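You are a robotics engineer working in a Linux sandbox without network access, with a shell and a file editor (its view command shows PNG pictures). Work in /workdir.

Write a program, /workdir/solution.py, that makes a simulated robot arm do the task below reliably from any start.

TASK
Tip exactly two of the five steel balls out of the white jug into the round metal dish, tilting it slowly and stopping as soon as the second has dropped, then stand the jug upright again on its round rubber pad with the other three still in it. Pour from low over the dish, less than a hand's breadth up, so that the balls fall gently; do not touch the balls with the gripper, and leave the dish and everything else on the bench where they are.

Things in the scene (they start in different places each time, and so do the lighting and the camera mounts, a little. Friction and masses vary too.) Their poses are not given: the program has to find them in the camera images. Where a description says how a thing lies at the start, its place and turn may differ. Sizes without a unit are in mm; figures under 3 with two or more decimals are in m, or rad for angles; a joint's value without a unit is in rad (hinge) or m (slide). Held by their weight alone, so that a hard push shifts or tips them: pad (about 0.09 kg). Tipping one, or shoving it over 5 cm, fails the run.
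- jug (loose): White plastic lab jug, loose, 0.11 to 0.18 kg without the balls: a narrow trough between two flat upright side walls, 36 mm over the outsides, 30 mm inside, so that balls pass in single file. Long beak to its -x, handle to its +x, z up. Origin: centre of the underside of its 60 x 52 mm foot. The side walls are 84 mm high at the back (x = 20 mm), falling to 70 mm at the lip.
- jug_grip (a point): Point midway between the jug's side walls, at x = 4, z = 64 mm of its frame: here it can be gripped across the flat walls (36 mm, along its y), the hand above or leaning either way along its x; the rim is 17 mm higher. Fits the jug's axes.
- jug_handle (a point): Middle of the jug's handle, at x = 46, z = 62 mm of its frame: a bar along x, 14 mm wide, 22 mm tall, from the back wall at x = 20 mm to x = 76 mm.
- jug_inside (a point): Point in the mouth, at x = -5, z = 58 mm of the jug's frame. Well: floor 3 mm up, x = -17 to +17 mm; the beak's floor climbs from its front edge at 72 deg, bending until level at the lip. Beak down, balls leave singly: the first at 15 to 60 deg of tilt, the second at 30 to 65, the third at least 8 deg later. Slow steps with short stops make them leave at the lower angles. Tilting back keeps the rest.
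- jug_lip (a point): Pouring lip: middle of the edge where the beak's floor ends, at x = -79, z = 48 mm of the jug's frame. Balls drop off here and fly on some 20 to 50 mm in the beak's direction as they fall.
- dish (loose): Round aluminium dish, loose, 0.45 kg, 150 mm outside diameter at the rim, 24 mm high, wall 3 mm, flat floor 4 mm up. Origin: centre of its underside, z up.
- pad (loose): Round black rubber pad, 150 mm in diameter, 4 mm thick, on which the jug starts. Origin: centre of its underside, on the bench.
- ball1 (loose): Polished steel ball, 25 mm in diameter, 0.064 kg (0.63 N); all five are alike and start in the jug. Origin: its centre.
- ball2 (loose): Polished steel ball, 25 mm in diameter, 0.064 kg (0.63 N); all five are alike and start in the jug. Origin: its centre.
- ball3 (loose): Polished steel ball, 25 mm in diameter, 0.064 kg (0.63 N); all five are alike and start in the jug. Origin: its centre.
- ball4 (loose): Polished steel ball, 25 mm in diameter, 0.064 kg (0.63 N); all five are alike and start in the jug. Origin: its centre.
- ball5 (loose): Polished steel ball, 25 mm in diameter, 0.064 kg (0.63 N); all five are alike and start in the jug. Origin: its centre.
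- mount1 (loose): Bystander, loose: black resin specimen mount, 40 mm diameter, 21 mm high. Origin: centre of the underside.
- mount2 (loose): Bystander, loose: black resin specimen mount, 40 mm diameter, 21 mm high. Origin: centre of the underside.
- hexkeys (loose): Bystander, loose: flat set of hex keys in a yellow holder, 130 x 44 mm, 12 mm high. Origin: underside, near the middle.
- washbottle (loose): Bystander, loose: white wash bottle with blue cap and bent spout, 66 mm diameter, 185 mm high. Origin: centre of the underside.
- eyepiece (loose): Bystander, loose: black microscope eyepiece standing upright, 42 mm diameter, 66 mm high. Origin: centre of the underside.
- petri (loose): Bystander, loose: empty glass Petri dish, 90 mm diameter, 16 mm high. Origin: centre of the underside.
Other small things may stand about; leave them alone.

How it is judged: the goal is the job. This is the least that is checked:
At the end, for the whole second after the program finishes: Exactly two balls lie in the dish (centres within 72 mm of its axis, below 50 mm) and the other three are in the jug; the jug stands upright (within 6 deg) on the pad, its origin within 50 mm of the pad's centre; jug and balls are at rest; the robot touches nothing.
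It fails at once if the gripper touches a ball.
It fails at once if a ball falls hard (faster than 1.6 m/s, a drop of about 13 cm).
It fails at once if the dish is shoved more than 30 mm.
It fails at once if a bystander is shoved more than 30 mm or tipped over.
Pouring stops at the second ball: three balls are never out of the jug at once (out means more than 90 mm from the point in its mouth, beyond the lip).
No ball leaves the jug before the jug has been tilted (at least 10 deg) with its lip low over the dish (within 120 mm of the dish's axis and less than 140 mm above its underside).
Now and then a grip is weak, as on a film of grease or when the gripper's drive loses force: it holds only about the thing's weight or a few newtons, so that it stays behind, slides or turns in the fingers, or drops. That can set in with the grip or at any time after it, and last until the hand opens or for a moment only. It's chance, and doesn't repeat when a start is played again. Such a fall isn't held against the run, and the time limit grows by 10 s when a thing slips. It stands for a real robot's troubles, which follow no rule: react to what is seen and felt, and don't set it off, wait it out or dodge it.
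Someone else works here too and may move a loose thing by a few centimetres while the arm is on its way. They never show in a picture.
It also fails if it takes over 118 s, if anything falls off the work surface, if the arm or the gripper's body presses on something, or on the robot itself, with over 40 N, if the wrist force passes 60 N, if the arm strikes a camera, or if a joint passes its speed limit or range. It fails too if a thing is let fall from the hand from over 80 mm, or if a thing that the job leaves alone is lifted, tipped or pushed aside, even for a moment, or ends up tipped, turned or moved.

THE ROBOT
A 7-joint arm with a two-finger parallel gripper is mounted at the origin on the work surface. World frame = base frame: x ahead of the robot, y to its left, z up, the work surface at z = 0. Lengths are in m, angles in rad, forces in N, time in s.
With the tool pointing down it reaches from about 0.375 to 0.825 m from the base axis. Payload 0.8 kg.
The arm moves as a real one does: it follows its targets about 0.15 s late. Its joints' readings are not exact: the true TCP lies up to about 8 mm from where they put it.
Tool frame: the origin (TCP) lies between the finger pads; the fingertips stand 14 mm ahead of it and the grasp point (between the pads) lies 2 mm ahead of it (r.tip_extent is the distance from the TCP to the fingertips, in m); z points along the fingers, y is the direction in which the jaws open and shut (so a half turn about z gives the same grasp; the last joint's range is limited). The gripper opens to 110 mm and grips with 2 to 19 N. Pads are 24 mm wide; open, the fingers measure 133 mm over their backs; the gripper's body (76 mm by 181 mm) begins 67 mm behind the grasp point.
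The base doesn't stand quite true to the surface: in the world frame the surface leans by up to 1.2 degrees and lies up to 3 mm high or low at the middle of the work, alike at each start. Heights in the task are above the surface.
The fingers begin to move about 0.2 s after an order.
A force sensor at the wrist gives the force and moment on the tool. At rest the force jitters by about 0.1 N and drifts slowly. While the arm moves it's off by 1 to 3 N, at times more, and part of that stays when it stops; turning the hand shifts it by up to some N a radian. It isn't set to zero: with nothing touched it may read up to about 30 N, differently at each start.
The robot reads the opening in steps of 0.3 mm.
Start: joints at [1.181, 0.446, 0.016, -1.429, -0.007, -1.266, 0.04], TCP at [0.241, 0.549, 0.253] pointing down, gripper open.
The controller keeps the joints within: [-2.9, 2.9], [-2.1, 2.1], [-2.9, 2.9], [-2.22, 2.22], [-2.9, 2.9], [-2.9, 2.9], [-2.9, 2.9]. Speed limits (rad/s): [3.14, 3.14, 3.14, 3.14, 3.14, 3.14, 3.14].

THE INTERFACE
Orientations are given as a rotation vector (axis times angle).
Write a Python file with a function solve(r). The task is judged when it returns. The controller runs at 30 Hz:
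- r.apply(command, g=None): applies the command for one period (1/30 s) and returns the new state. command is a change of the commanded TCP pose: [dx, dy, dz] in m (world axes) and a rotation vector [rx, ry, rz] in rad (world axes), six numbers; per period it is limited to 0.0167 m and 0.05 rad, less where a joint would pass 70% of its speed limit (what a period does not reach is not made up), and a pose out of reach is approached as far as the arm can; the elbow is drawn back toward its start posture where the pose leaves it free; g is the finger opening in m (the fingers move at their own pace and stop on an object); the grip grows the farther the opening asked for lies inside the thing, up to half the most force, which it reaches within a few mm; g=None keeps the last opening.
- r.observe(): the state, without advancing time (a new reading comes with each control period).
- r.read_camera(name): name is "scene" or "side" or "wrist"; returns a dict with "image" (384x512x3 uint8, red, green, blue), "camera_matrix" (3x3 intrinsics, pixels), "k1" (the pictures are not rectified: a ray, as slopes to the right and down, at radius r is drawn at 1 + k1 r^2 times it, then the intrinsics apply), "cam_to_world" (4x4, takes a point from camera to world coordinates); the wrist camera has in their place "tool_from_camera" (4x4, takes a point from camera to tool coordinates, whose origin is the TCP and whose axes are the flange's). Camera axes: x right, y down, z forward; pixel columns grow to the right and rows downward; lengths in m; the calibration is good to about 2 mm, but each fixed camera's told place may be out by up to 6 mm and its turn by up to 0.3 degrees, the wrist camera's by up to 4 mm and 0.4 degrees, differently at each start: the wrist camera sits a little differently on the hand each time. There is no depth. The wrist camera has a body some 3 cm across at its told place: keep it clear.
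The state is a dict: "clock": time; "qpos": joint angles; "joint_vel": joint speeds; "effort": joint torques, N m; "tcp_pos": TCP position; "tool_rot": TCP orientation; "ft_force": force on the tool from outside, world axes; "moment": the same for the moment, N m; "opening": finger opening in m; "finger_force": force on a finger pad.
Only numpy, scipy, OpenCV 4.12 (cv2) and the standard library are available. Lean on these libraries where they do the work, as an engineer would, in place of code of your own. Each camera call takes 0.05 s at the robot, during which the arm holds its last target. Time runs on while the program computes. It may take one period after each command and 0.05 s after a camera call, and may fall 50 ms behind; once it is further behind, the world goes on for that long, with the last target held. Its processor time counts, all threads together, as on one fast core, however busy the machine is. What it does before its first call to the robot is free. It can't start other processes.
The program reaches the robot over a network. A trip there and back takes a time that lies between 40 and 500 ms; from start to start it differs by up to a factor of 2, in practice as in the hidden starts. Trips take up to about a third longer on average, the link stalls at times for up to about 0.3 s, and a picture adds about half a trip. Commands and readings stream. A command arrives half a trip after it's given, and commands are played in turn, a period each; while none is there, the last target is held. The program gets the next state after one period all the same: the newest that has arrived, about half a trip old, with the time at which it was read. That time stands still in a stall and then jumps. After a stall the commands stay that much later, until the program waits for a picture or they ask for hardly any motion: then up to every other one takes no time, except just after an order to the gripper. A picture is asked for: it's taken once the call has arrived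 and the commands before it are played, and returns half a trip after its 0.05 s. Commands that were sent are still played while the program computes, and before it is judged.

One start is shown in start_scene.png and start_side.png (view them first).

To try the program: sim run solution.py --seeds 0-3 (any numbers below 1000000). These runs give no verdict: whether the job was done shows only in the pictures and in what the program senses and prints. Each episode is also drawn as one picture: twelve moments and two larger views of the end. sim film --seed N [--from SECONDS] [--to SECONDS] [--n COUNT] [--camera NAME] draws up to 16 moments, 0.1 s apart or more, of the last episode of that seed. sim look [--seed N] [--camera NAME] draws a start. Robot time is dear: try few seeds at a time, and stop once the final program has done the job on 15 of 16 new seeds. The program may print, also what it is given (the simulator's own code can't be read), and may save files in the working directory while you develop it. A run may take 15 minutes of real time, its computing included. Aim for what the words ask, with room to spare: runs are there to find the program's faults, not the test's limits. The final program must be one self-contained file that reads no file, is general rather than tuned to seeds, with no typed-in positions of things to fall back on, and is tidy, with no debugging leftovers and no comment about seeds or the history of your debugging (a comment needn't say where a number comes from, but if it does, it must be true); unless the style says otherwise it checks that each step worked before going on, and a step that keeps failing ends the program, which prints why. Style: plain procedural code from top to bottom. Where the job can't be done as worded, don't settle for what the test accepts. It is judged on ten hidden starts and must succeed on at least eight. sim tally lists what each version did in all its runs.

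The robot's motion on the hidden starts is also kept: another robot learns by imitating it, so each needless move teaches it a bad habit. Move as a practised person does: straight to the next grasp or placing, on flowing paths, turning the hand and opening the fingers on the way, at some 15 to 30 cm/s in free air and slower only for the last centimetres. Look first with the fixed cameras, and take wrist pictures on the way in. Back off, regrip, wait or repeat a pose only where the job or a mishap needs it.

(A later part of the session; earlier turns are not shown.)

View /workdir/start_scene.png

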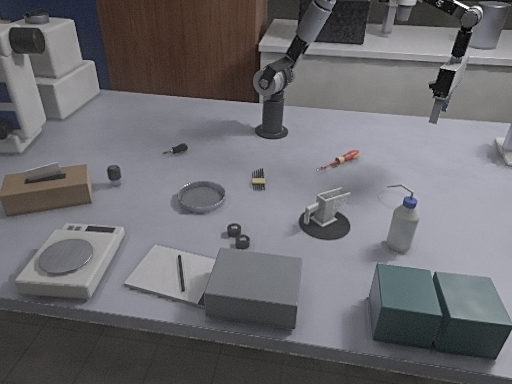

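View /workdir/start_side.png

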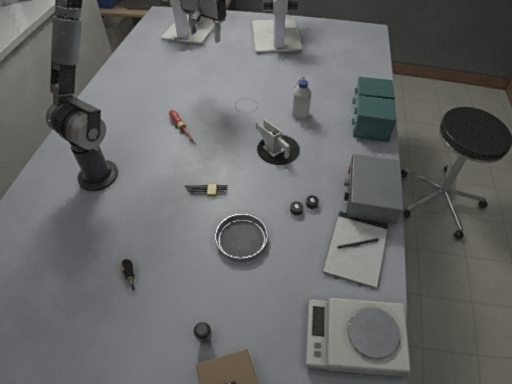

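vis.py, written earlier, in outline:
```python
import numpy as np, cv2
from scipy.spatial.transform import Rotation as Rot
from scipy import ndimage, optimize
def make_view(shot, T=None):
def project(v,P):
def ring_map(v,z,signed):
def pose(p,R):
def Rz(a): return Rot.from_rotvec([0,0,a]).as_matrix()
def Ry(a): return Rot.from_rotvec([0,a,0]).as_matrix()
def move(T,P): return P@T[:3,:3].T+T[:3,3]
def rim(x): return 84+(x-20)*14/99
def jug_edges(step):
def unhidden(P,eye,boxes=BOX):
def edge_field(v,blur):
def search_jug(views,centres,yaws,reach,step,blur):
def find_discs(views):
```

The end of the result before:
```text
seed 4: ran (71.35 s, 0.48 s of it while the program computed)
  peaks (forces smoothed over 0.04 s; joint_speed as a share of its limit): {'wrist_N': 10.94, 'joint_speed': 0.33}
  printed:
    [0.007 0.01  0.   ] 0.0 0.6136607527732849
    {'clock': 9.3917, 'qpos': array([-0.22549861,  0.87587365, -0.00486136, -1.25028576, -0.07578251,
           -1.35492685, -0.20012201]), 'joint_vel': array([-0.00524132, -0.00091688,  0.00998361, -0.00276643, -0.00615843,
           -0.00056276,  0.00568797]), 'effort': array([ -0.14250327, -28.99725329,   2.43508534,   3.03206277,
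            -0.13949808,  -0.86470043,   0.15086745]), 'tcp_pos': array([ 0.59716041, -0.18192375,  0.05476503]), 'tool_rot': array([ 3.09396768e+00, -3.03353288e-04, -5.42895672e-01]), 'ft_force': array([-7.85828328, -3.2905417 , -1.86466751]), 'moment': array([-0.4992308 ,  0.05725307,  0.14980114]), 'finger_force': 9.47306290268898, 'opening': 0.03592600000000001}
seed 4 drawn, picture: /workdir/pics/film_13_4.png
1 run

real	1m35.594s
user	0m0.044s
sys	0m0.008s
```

```bash
cd /workdir; cat > v1.py <<'E'
from vis import *
import pickle,glob,sys
LOG,PICS,J,G,dish=pickle.load(open(sorted(glob.glob('data/e_*'))[-1],'rb'))
np.set_printoptions(precision=3,suppress=True,linewidth=200)
def tcp(s): return pose(s['tcp_pos'],Rot.from_rotvec(s['tool_rot']).as_matrix())
W=[]
for tag,n,sh,s,k in PICS:
    if n=='wrist':
        L=[l[0] for l in LOG[k-6:k]]
        print(tag,round(s['clock'],2),round(L[-1]['clock'],2),np.mean([l['ft_force'] for l in L],0),np.mean([l['moment'] for l in L],0),s['qpos'],round(s['finger_force'],1),(s['tcp_pos']-LOG[k-1][1][:3,3])*1000)
        im=sh['image'][...,::-1].copy(); cv2.putText(im,tag,(5,20),0,.7,(0,0,255),2); W.append(im)
cv2.imwrite('pics/a.png',np.vstack([np.hstack(W[0:3]),np.hstack(W[3:6])]))
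X=W[6:30]; cv2.imwrite('pics/b.png',np.vstack([np.hstack([x[:,100:450] for x in X[i:i+6]]) for i in range(0,24,6)]))
R=[]
for cam in('scene','side'):
    t=[]
    for tag,n,sh,s,k in PICS[2:]:
        if n==cam:
            x,y=project(make_view(sh),dish+[0,0,.03]).astype(int); t.append(cv2.resize(sh['image'][y-40:y+40,x-40:x+40,::-1],None,fx=3,fy=3,interpolation=cv2.INTER_CUBIC))
    R+=[np.hstack(t[i:i+8]) for i in(0,8,16)]
cv2.imwrite('pics/c.png',np.vstack(R))
E
python3 v1.py
```

View /workdir/pics/film_13_4.png

View /workdir/pics/a.png

View /workdir/pics/b.png

View /workdir/pics/c.png

```text
pre 4.22 3.73 [-6.896 -0.282 -2.137] [-0.025 -0.08  -0.035] [-0.139  0.791 -0.206 -1.061  0.042 -1.635 -0.314] 0.0 [-0.12   0.635 -0.284]
pre2 5.92 5.6 [-7.203 -0.094 -2.687] [ 0.002 -0.076 -0.048] [-0.175  0.876 -0.093 -1.139 -0.012 -1.468 -0.244] 0.0 [-0.081  0.288 -0.75 ]
at 7.57 7.21 [-7.228 -0.427 -2.176] [-0.003 -0.06  -0.039] [-0.205  0.884 -0.042 -1.243 -0.049 -1.355 -0.219] 0.0 [ 0.033  0.344 -0.025]
closed 9.39 9.05 [-7.55  -2.89  -2.347] [-0.472 -0.01   0.136] [-0.225  0.876 -0.005 -1.25  -0.076 -1.355 -0.2  ] 9.5 [0.16  0.076 0.765]
lift 11.04 10.69 [-7.347 -0.188 -6.325] [-0.002 -0.348 -0.048] [-0.236  0.818  0.015 -1.224 -0.087 -1.44  -0.199] 9.5 [0.288 0.274 0.737]
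t10 15.5 15.15 [-7.13  -0.453 -6.61 ] [-0.173 -0.056  0.022] [ 0.258  0.698  0.057 -1.422  0.106 -1.135  0.833] 9.5 [0.021 0.581 0.746]
t12.5 17.42 17.16 [-7.387 -0.221 -6.427] [-0.132  0.007  0.019] [ 0.277  0.681  0.048 -1.45   0.077 -1.094  0.859] 9.5 [ 0.188 -0.178  0.794]
t15 19.41 19.05 [-7.405 -0.304 -6.385] [-0.093  0.061  0.015] [ 0.299  0.665  0.038 -1.477  0.05  -1.054  0.885] 9.5 [0.18  0.017 0.794]
t17.5 21.34 20.99 [-7.31  -0.231 -6.385] [-0.066  0.11   0.004] [ 0.324  0.651  0.023 -1.503  0.022 -1.014  0.912] 9.5 [0.155 0.178 0.609]
t20 23.2 22.91 [-7.333 -0.157 -6.515] [-0.025  0.168 -0.005] [ 0.353  0.638  0.005 -1.529 -0.006 -0.974  0.941] 9.5 [0.163 0.27  0.683]
t22.5 25.12 24.82 [-7.112 -0.036 -6.507] [ 0.013  0.219 -0.008] [ 0.384  0.627 -0.016 -1.554 -0.035 -0.935  0.973] 9.5 [0.167 0.274 0.706]
t25 27.02 26.74 [-7.418 -0.133 -6.595] [ 0.046  0.279 -0.014] [ 0.418  0.617 -0.039 -1.579 -0.065 -0.897  1.008] 9.5 [0.175 0.32  0.725]
t27.5 28.93 28.65 [-7.239 -0.531 -6.395] [ 0.066  0.333 -0.021] [ 0.455  0.609 -0.064 -1.604 -0.097 -0.859  1.045] 9.5 [0.17  0.33  0.736]
t30 30.88 30.57 [-7.03   0.057 -6.893] [ 0.118  0.386 -0.029] [ 0.493  0.603 -0.092 -1.628 -0.131 -0.821  1.086] 9.5 [0.178 0.303 0.742]
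t32.5 32.82 32.5 [-7.487 -0.233 -6.933] [ 0.149  0.445 -0.034] [ 0.534  0.598 -0.122 -1.651 -0.167 -0.787  1.13 ] 9.5 [0.177 0.301 0.74 ]
t35 34.69 34.38 [-7.101 -0.239 -6.697] [ 0.178  0.484 -0.038] [ 0.578  0.593 -0.154 -1.672 -0.205 -0.758  1.177] 9.5 [0.16  0.292 0.728]
t37.5 36.56 36.27 [-7.087  0.135 -6.455] [ 0.204  0.502 -0.044] [ 0.623  0.589 -0.188 -1.692 -0.244 -0.73   1.226] 9.5 [0.315 0.449 1.034]
t40 38.48 38.16 [-7.401 -0.32  -5.548] [ 0.205  0.547 -0.049] [ 0.67   0.588 -0.224 -1.711 -0.285 -0.704  1.278] 9.5 [0.141 0.421 0.812]
t42.5 40.57 40.16 [-7.382 -0.011 -5.463] [ 0.238  0.587 -0.06 ] [ 0.719  0.588 -0.263 -1.73  -0.328 -0.679  1.334] 9.5 [0.312 0.397 1.609]
t45 42.42 42.12 [-7.201 -0.29  -5.29 ] [ 0.261  0.624 -0.068] [ 0.77   0.594 -0.303 -1.748 -0.371 -0.656  1.391] 9.5 [0.176 0.27  0.694]
t47.5 44.33 44.04 [-7.064 -0.174 -5.647] [ 0.294  0.655 -0.066] [ 0.822  0.6   -0.346 -1.766 -0.415 -0.634  1.451] 9.5 [0.189 0.313 0.794]
t50 46.22 45.9 [-7.169 -0.22  -5.415] [ 0.315  0.692 -0.07 ] [ 0.876  0.61  -0.389 -1.782 -0.459 -0.614  1.512] 9.5 [0.183 0.309 0.741]
t52.5 48.13 47.83 [-7.248 -0.223 -4.412] [ 0.284  0.641 -0.079] [ 0.93   0.623 -0.434 -1.798 -0.503 -0.596  1.574] 9.5 [0.307 0.202 0.992]
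t55 50.18 49.86 [-6.864 -0.139 -4.214] [ 0.3    0.65  -0.075] [ 0.984  0.639 -0.48  -1.812 -0.545 -0.579  1.638] 9.5 [0.18  0.337 0.691]
t57.5 52.11 51.74 [-7.009 -0.207 -4.402] [ 0.328  0.684 -0.092] [ 1.037  0.658 -0.525 -1.826 -0.587 -0.564  1.701] 9.5 [0.23  0.292 0.845]
t60 53.98 53.7 [-6.89  -0.271 -3.918] [ 0.336  0.704 -0.088] [ 1.09   0.68  -0.571 -1.84  -0.627 -0.551  1.765] 9.5 [0.225 0.301 0.77 ]
t62.5 55.92 55.6 [-7.174 -0.158 -4.551] [ 0.363  0.743 -0.102] [ 1.14   0.705 -0.614 -1.852 -0.666 -0.539  1.829] 9.5 [0.261 0.31  0.856]
t65 58.05 57.7 [-7.03  -0.129 -4.556] [ 0.366  0.733 -0.104] [ 1.189  0.732 -0.656 -1.863 -0.703 -0.53   1.893] 9.5 [0.461 0.527 1.04 ]
back 61.46 61.17 [-7.203 -0.3   -3.602] [-0.179 -0.091  0.041] [ 0.135  0.765  0.174 -1.33   0.146 -1.288  0.799] 9.5 [0.059 0.465 0.882]
over 65.38 65.02 [-6.922 -0.258 -3.497] [-0.004 -0.146 -0.033] [-0.285  0.806  0.1   -1.241 -0.142 -1.441 -0.159] 9.5 [-0.136 -0.585  0.785]
```

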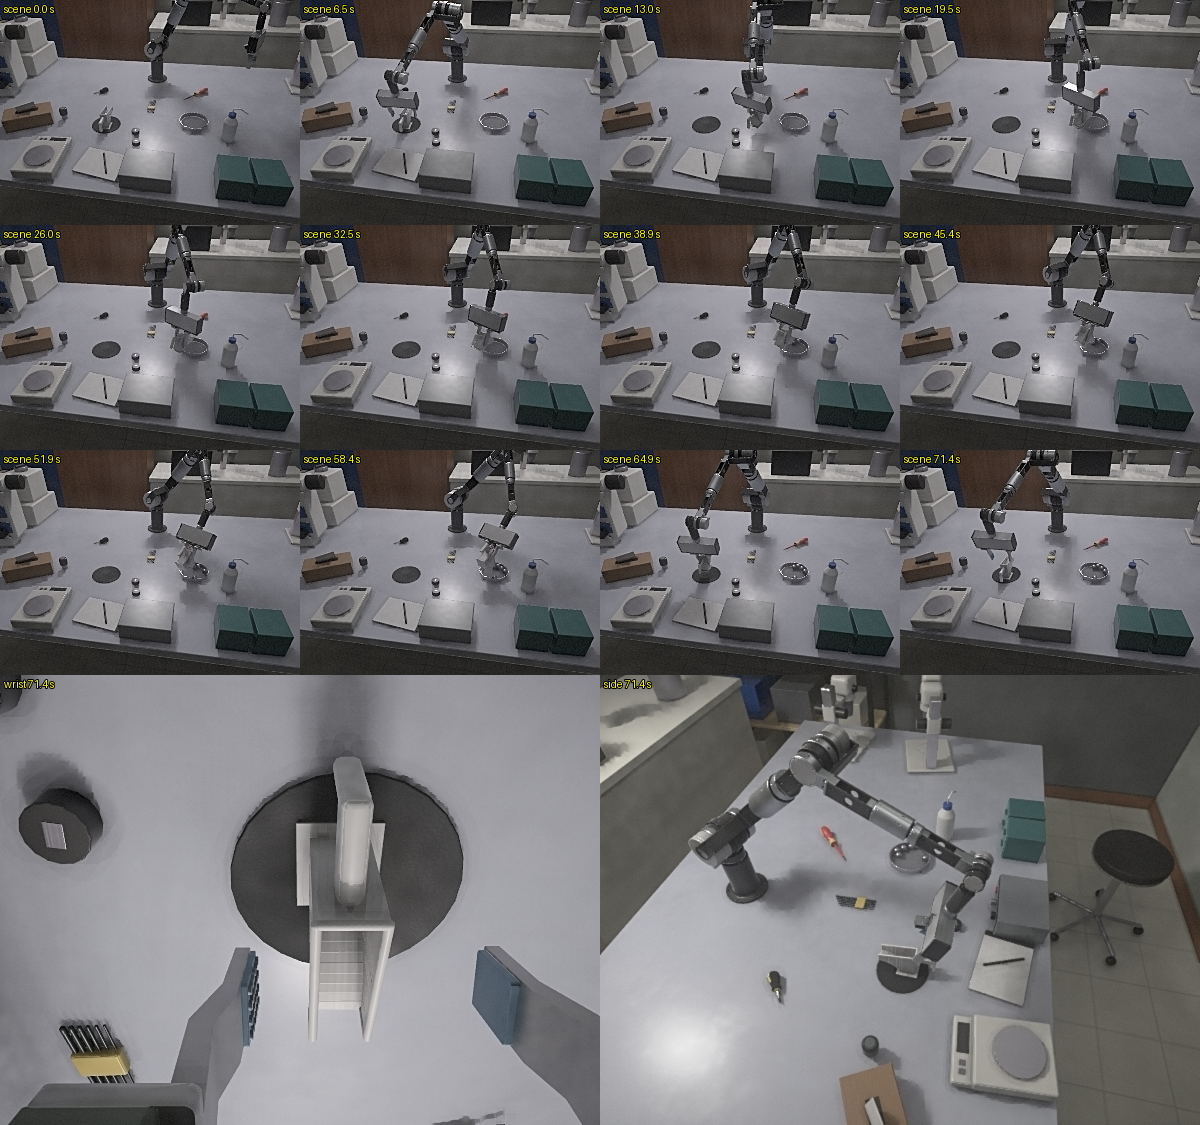

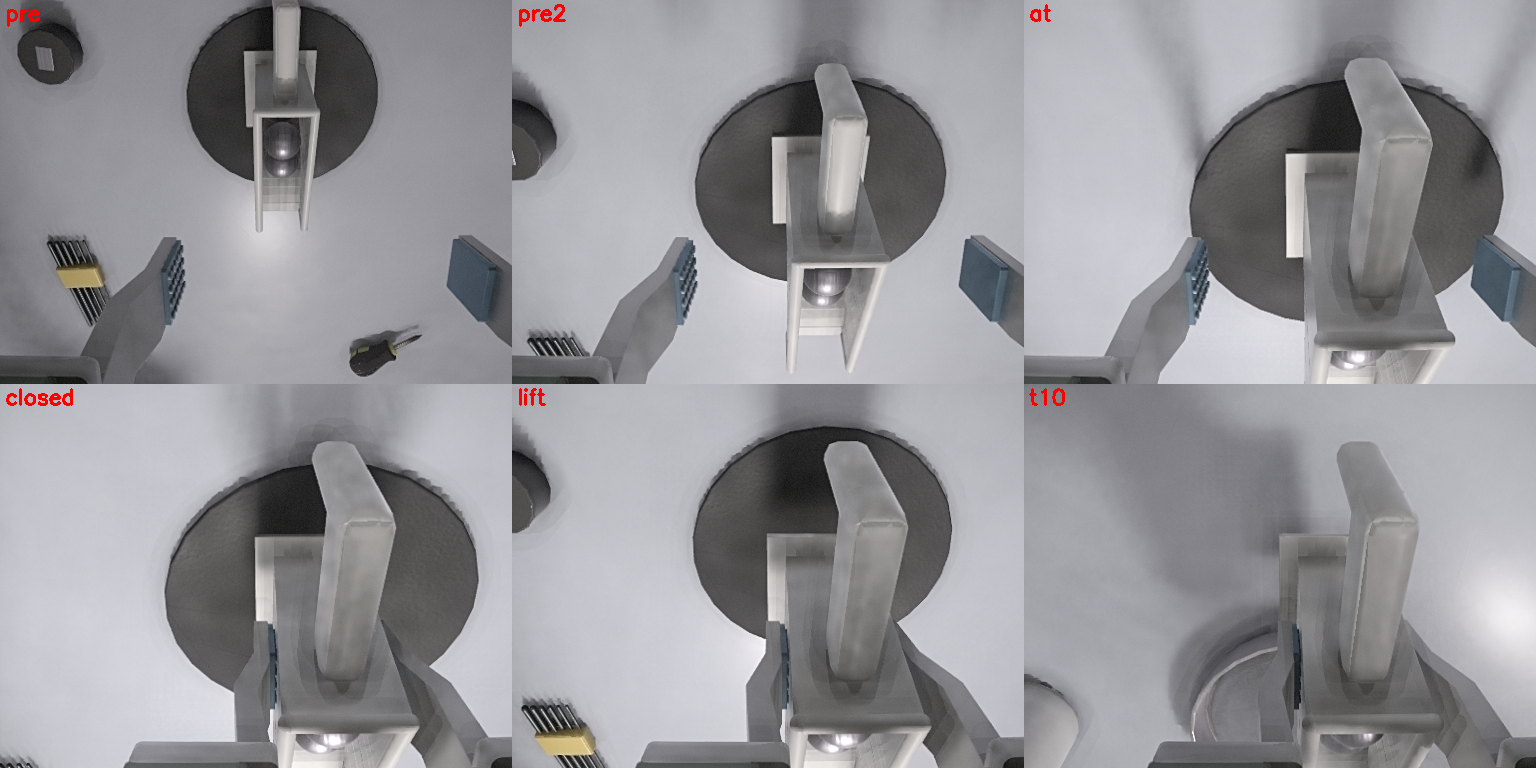

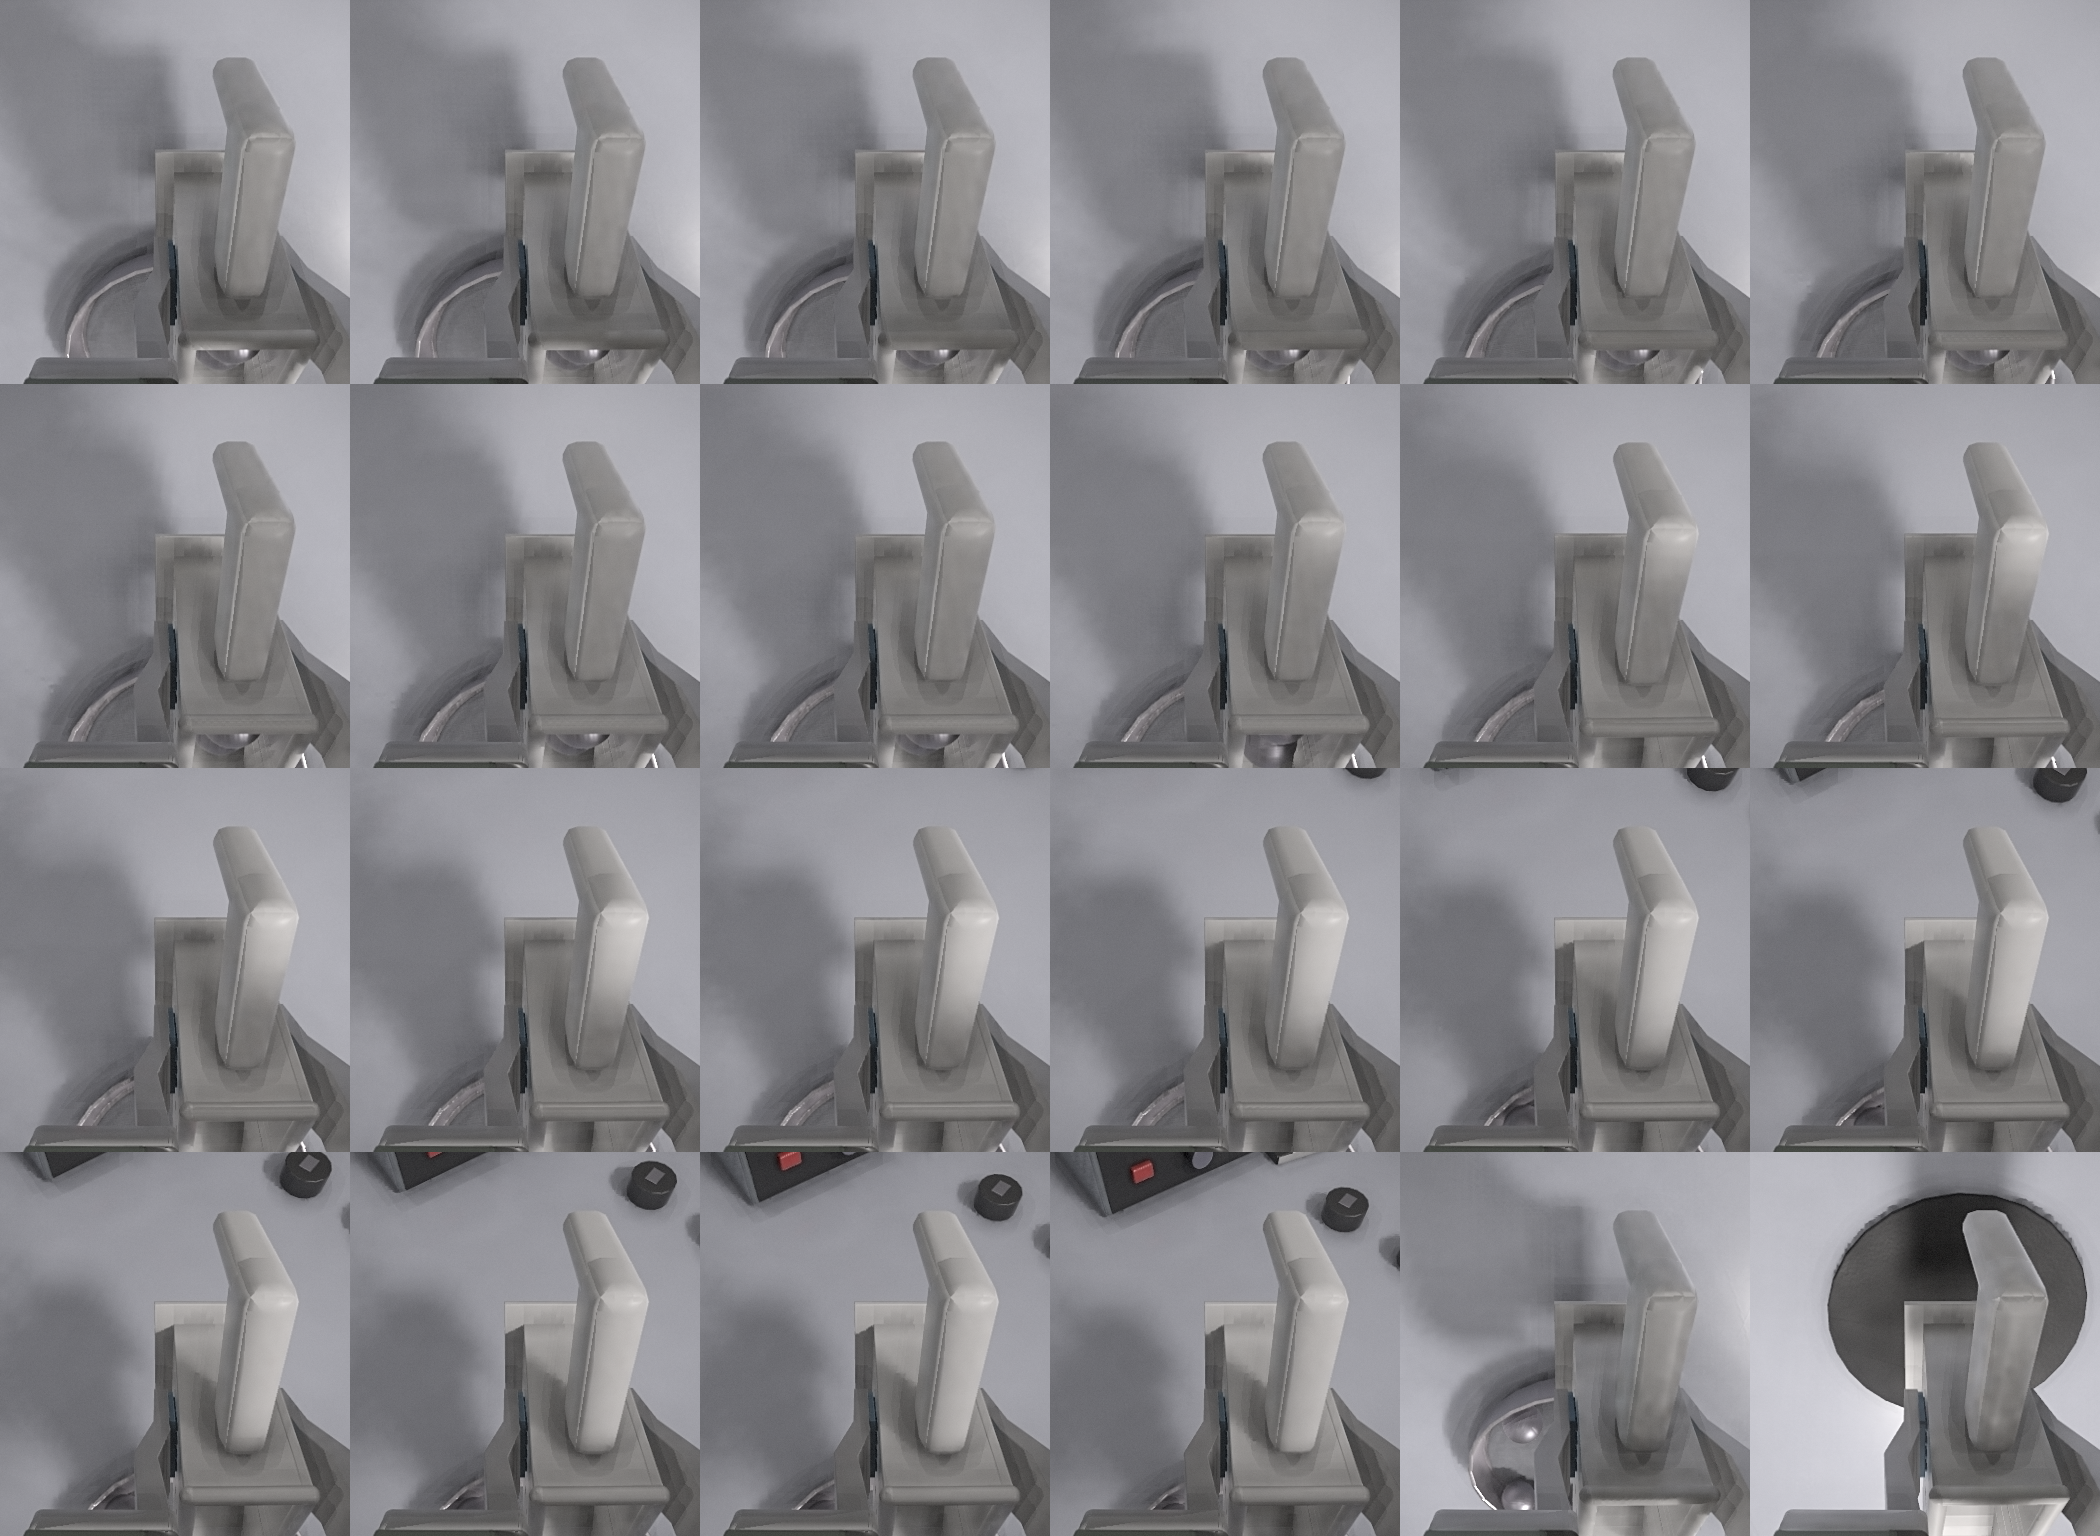

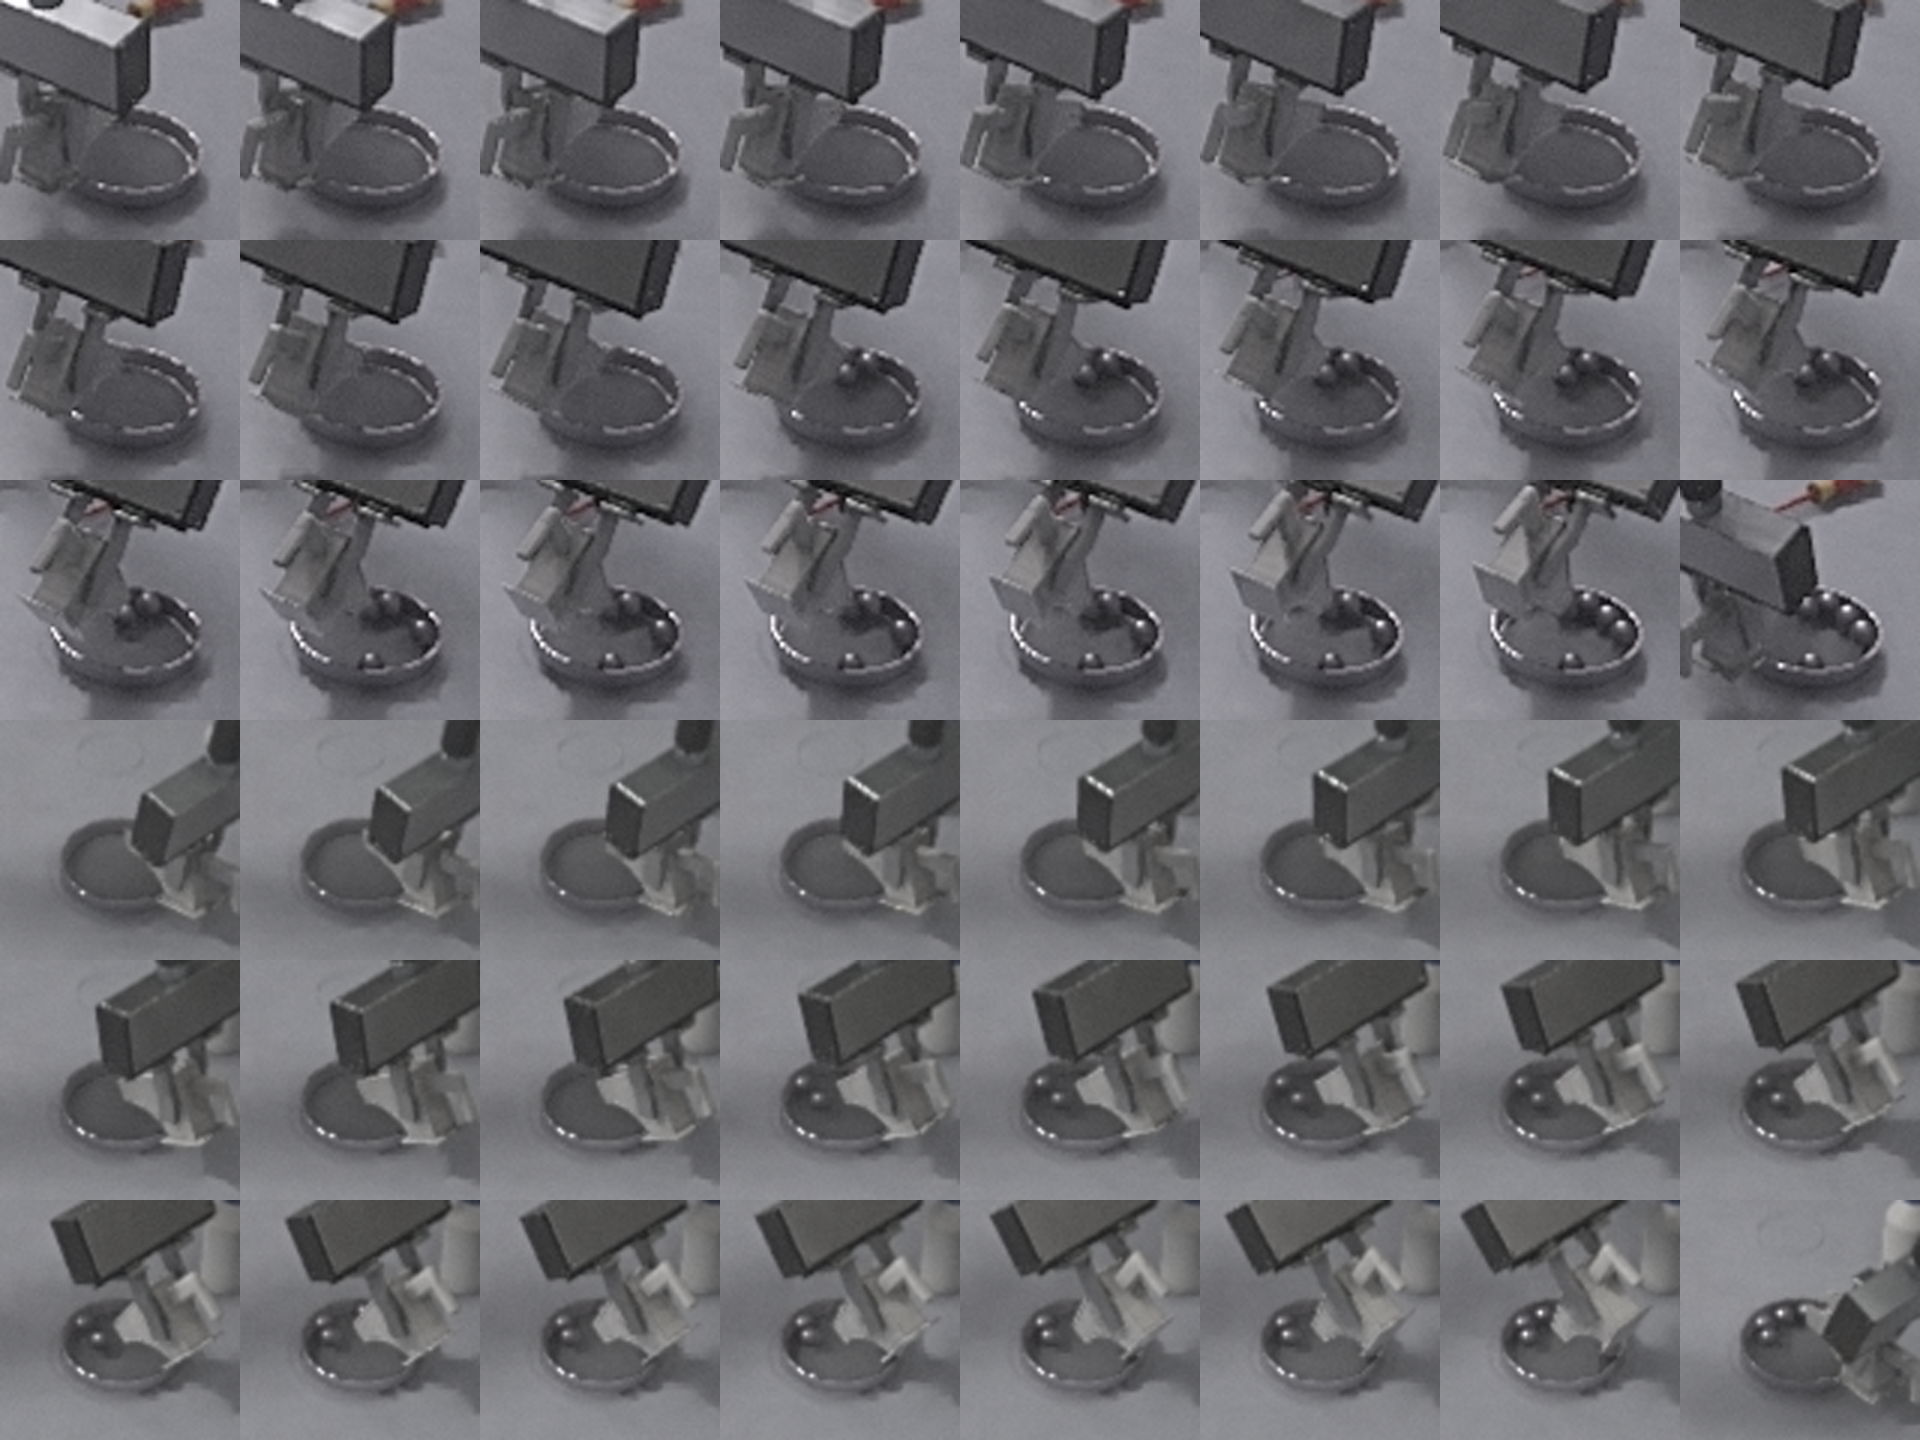

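```bash
cd /workdir; cat > plot.py <<'E'
import numpy as np,cv2
def plot(t,ys,names,fn,W=1800,H=170,marks=()):
    ims=[]
    for y,n in zip(ys,names):
        im=np.full((H,W,3),255,np.uint8); lo,hi=np.nanmin(y),np.nanmax(y)
        X=(t-t[0])/(t[-1]-t[0])*(W-1); Y=(H-5)-(y-lo)/(hi-lo+1e-9)*(H-10)
        for s in range(int(t[0])+1,int(t[-1])+1):
            x=int((s-t[0])/(t[-1]-t[0])*W); cv2.line(im,(x,0),(x,H),(225,225,225)); 
            if s%2==0: cv2.putText(im,str(s),(x,H-3),0,.35,(0,0,0))
        for m in marks:
            x=int((m-t[0])/(t[-1]-t[0])*W); cv2.line(im,(x,0),(x,H),(0,180,0))
        cv2.polylines(im,[np.c_[X,Y].astype(np.int32)],False,(200,0,0),1,cv2.LINE_AA)
        cv2.putText(im,'%s %.3f..%.3f'%(n,lo,hi),(5,14),0,.5,(0,0,200)); cv2.line(im,(0,0),(W,0),(0,0,0)); ims.append(im)
    cv2.imwrite(fn,np.vstack(ims))
E
cat > v2.py <<'E'
from vis import *
from plot import plot
import pickle,glob,sys
LOG,PICS,J,G,dish=pickle.load(open(sorted(glob.glob('data/e_*'))[-1],'rb'))
np.set_printoptions(precision=4,suppress=True,linewidth=200)
A=lambda k:np.array([l[0][k] for l in LOG])
t=A('clock');F=A('ft_force');M=A('moment');R=Rot.from_rotvec(A('tool_rot')).as_matrix();q=A('qpos');p=A('tcp_pos');E=A('effort')
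Mt=np.einsum('nji,nj->ni',R,M);Ft=np.einsum('nji,nj->ni',R,F)
k=(t>26)&(t<60)
plot(t[k],[F[k,2],F[k,0],Mt[k,0],Mt[k,1],Mt[k,2],E[k,1],E[k,3],E[k,5],p[k,2]],'Fz Fx Mtx Mty Mtz e2 e4 e6 z'.split(),'pics/a.png')
plot(t,[F[:,2],F[:,0],F[:,1],Mt[:,0],Mt[:,1],A('finger_force'),A('opening'),p[:,2]],'Fz Fx Fy Mtx Mty ff open z'.split(),'pics/b.png')
def fk(q,L,sg):
    T=pose([0,0,L[0]],np.eye(3))
    for i in range(7):
        T=T@pose([0,0,0],Rz(sg[i]*q[i]) if i%2==0 else Ry(sg[i]*q[i]))
        if i==2: T=T@pose([L[4],0,L[1]],np.eye(3))
        if i==3: T=T@pose([L[5],0,L[2]],np.eye(3))
        if i==5: T=T@pose([0,0,L[3]],np.eye(3))
    return T
import itertools
for s in itertools.product((1,-1),repeat=3):
  for fl in(0,np.pi):
    sg=[1,1,s[0],-1,s[1],-1,s[2]]
    e=max(np.abs(fk(q[i],np.zeros(6),sg)[:3,:3]@Rz(fl)-R[i]).max() for i in range(0,len(q),50))
    if e<.05:
        o=optimize.least_squares(lambda L:np.concatenate([fk(q[i],L,sg)[:3,3]-p[i] for i in range(0,len(q),20)]),np.ones(6)*.2); print(sg,fl,e,o.x,np.abs(o.fun).max())
E
python3 v2.py
```

View /workdir/pics/a.png

View /workdir/pics/b.png

```text
[1, 1, 1, -1, 1, -1, 1] 3.141592653589793 7.216449660063518e-16 [ 0.2614  0.5545  0.4132  0.3226 -0.0162  0.0691] 0.029482588289916845
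```

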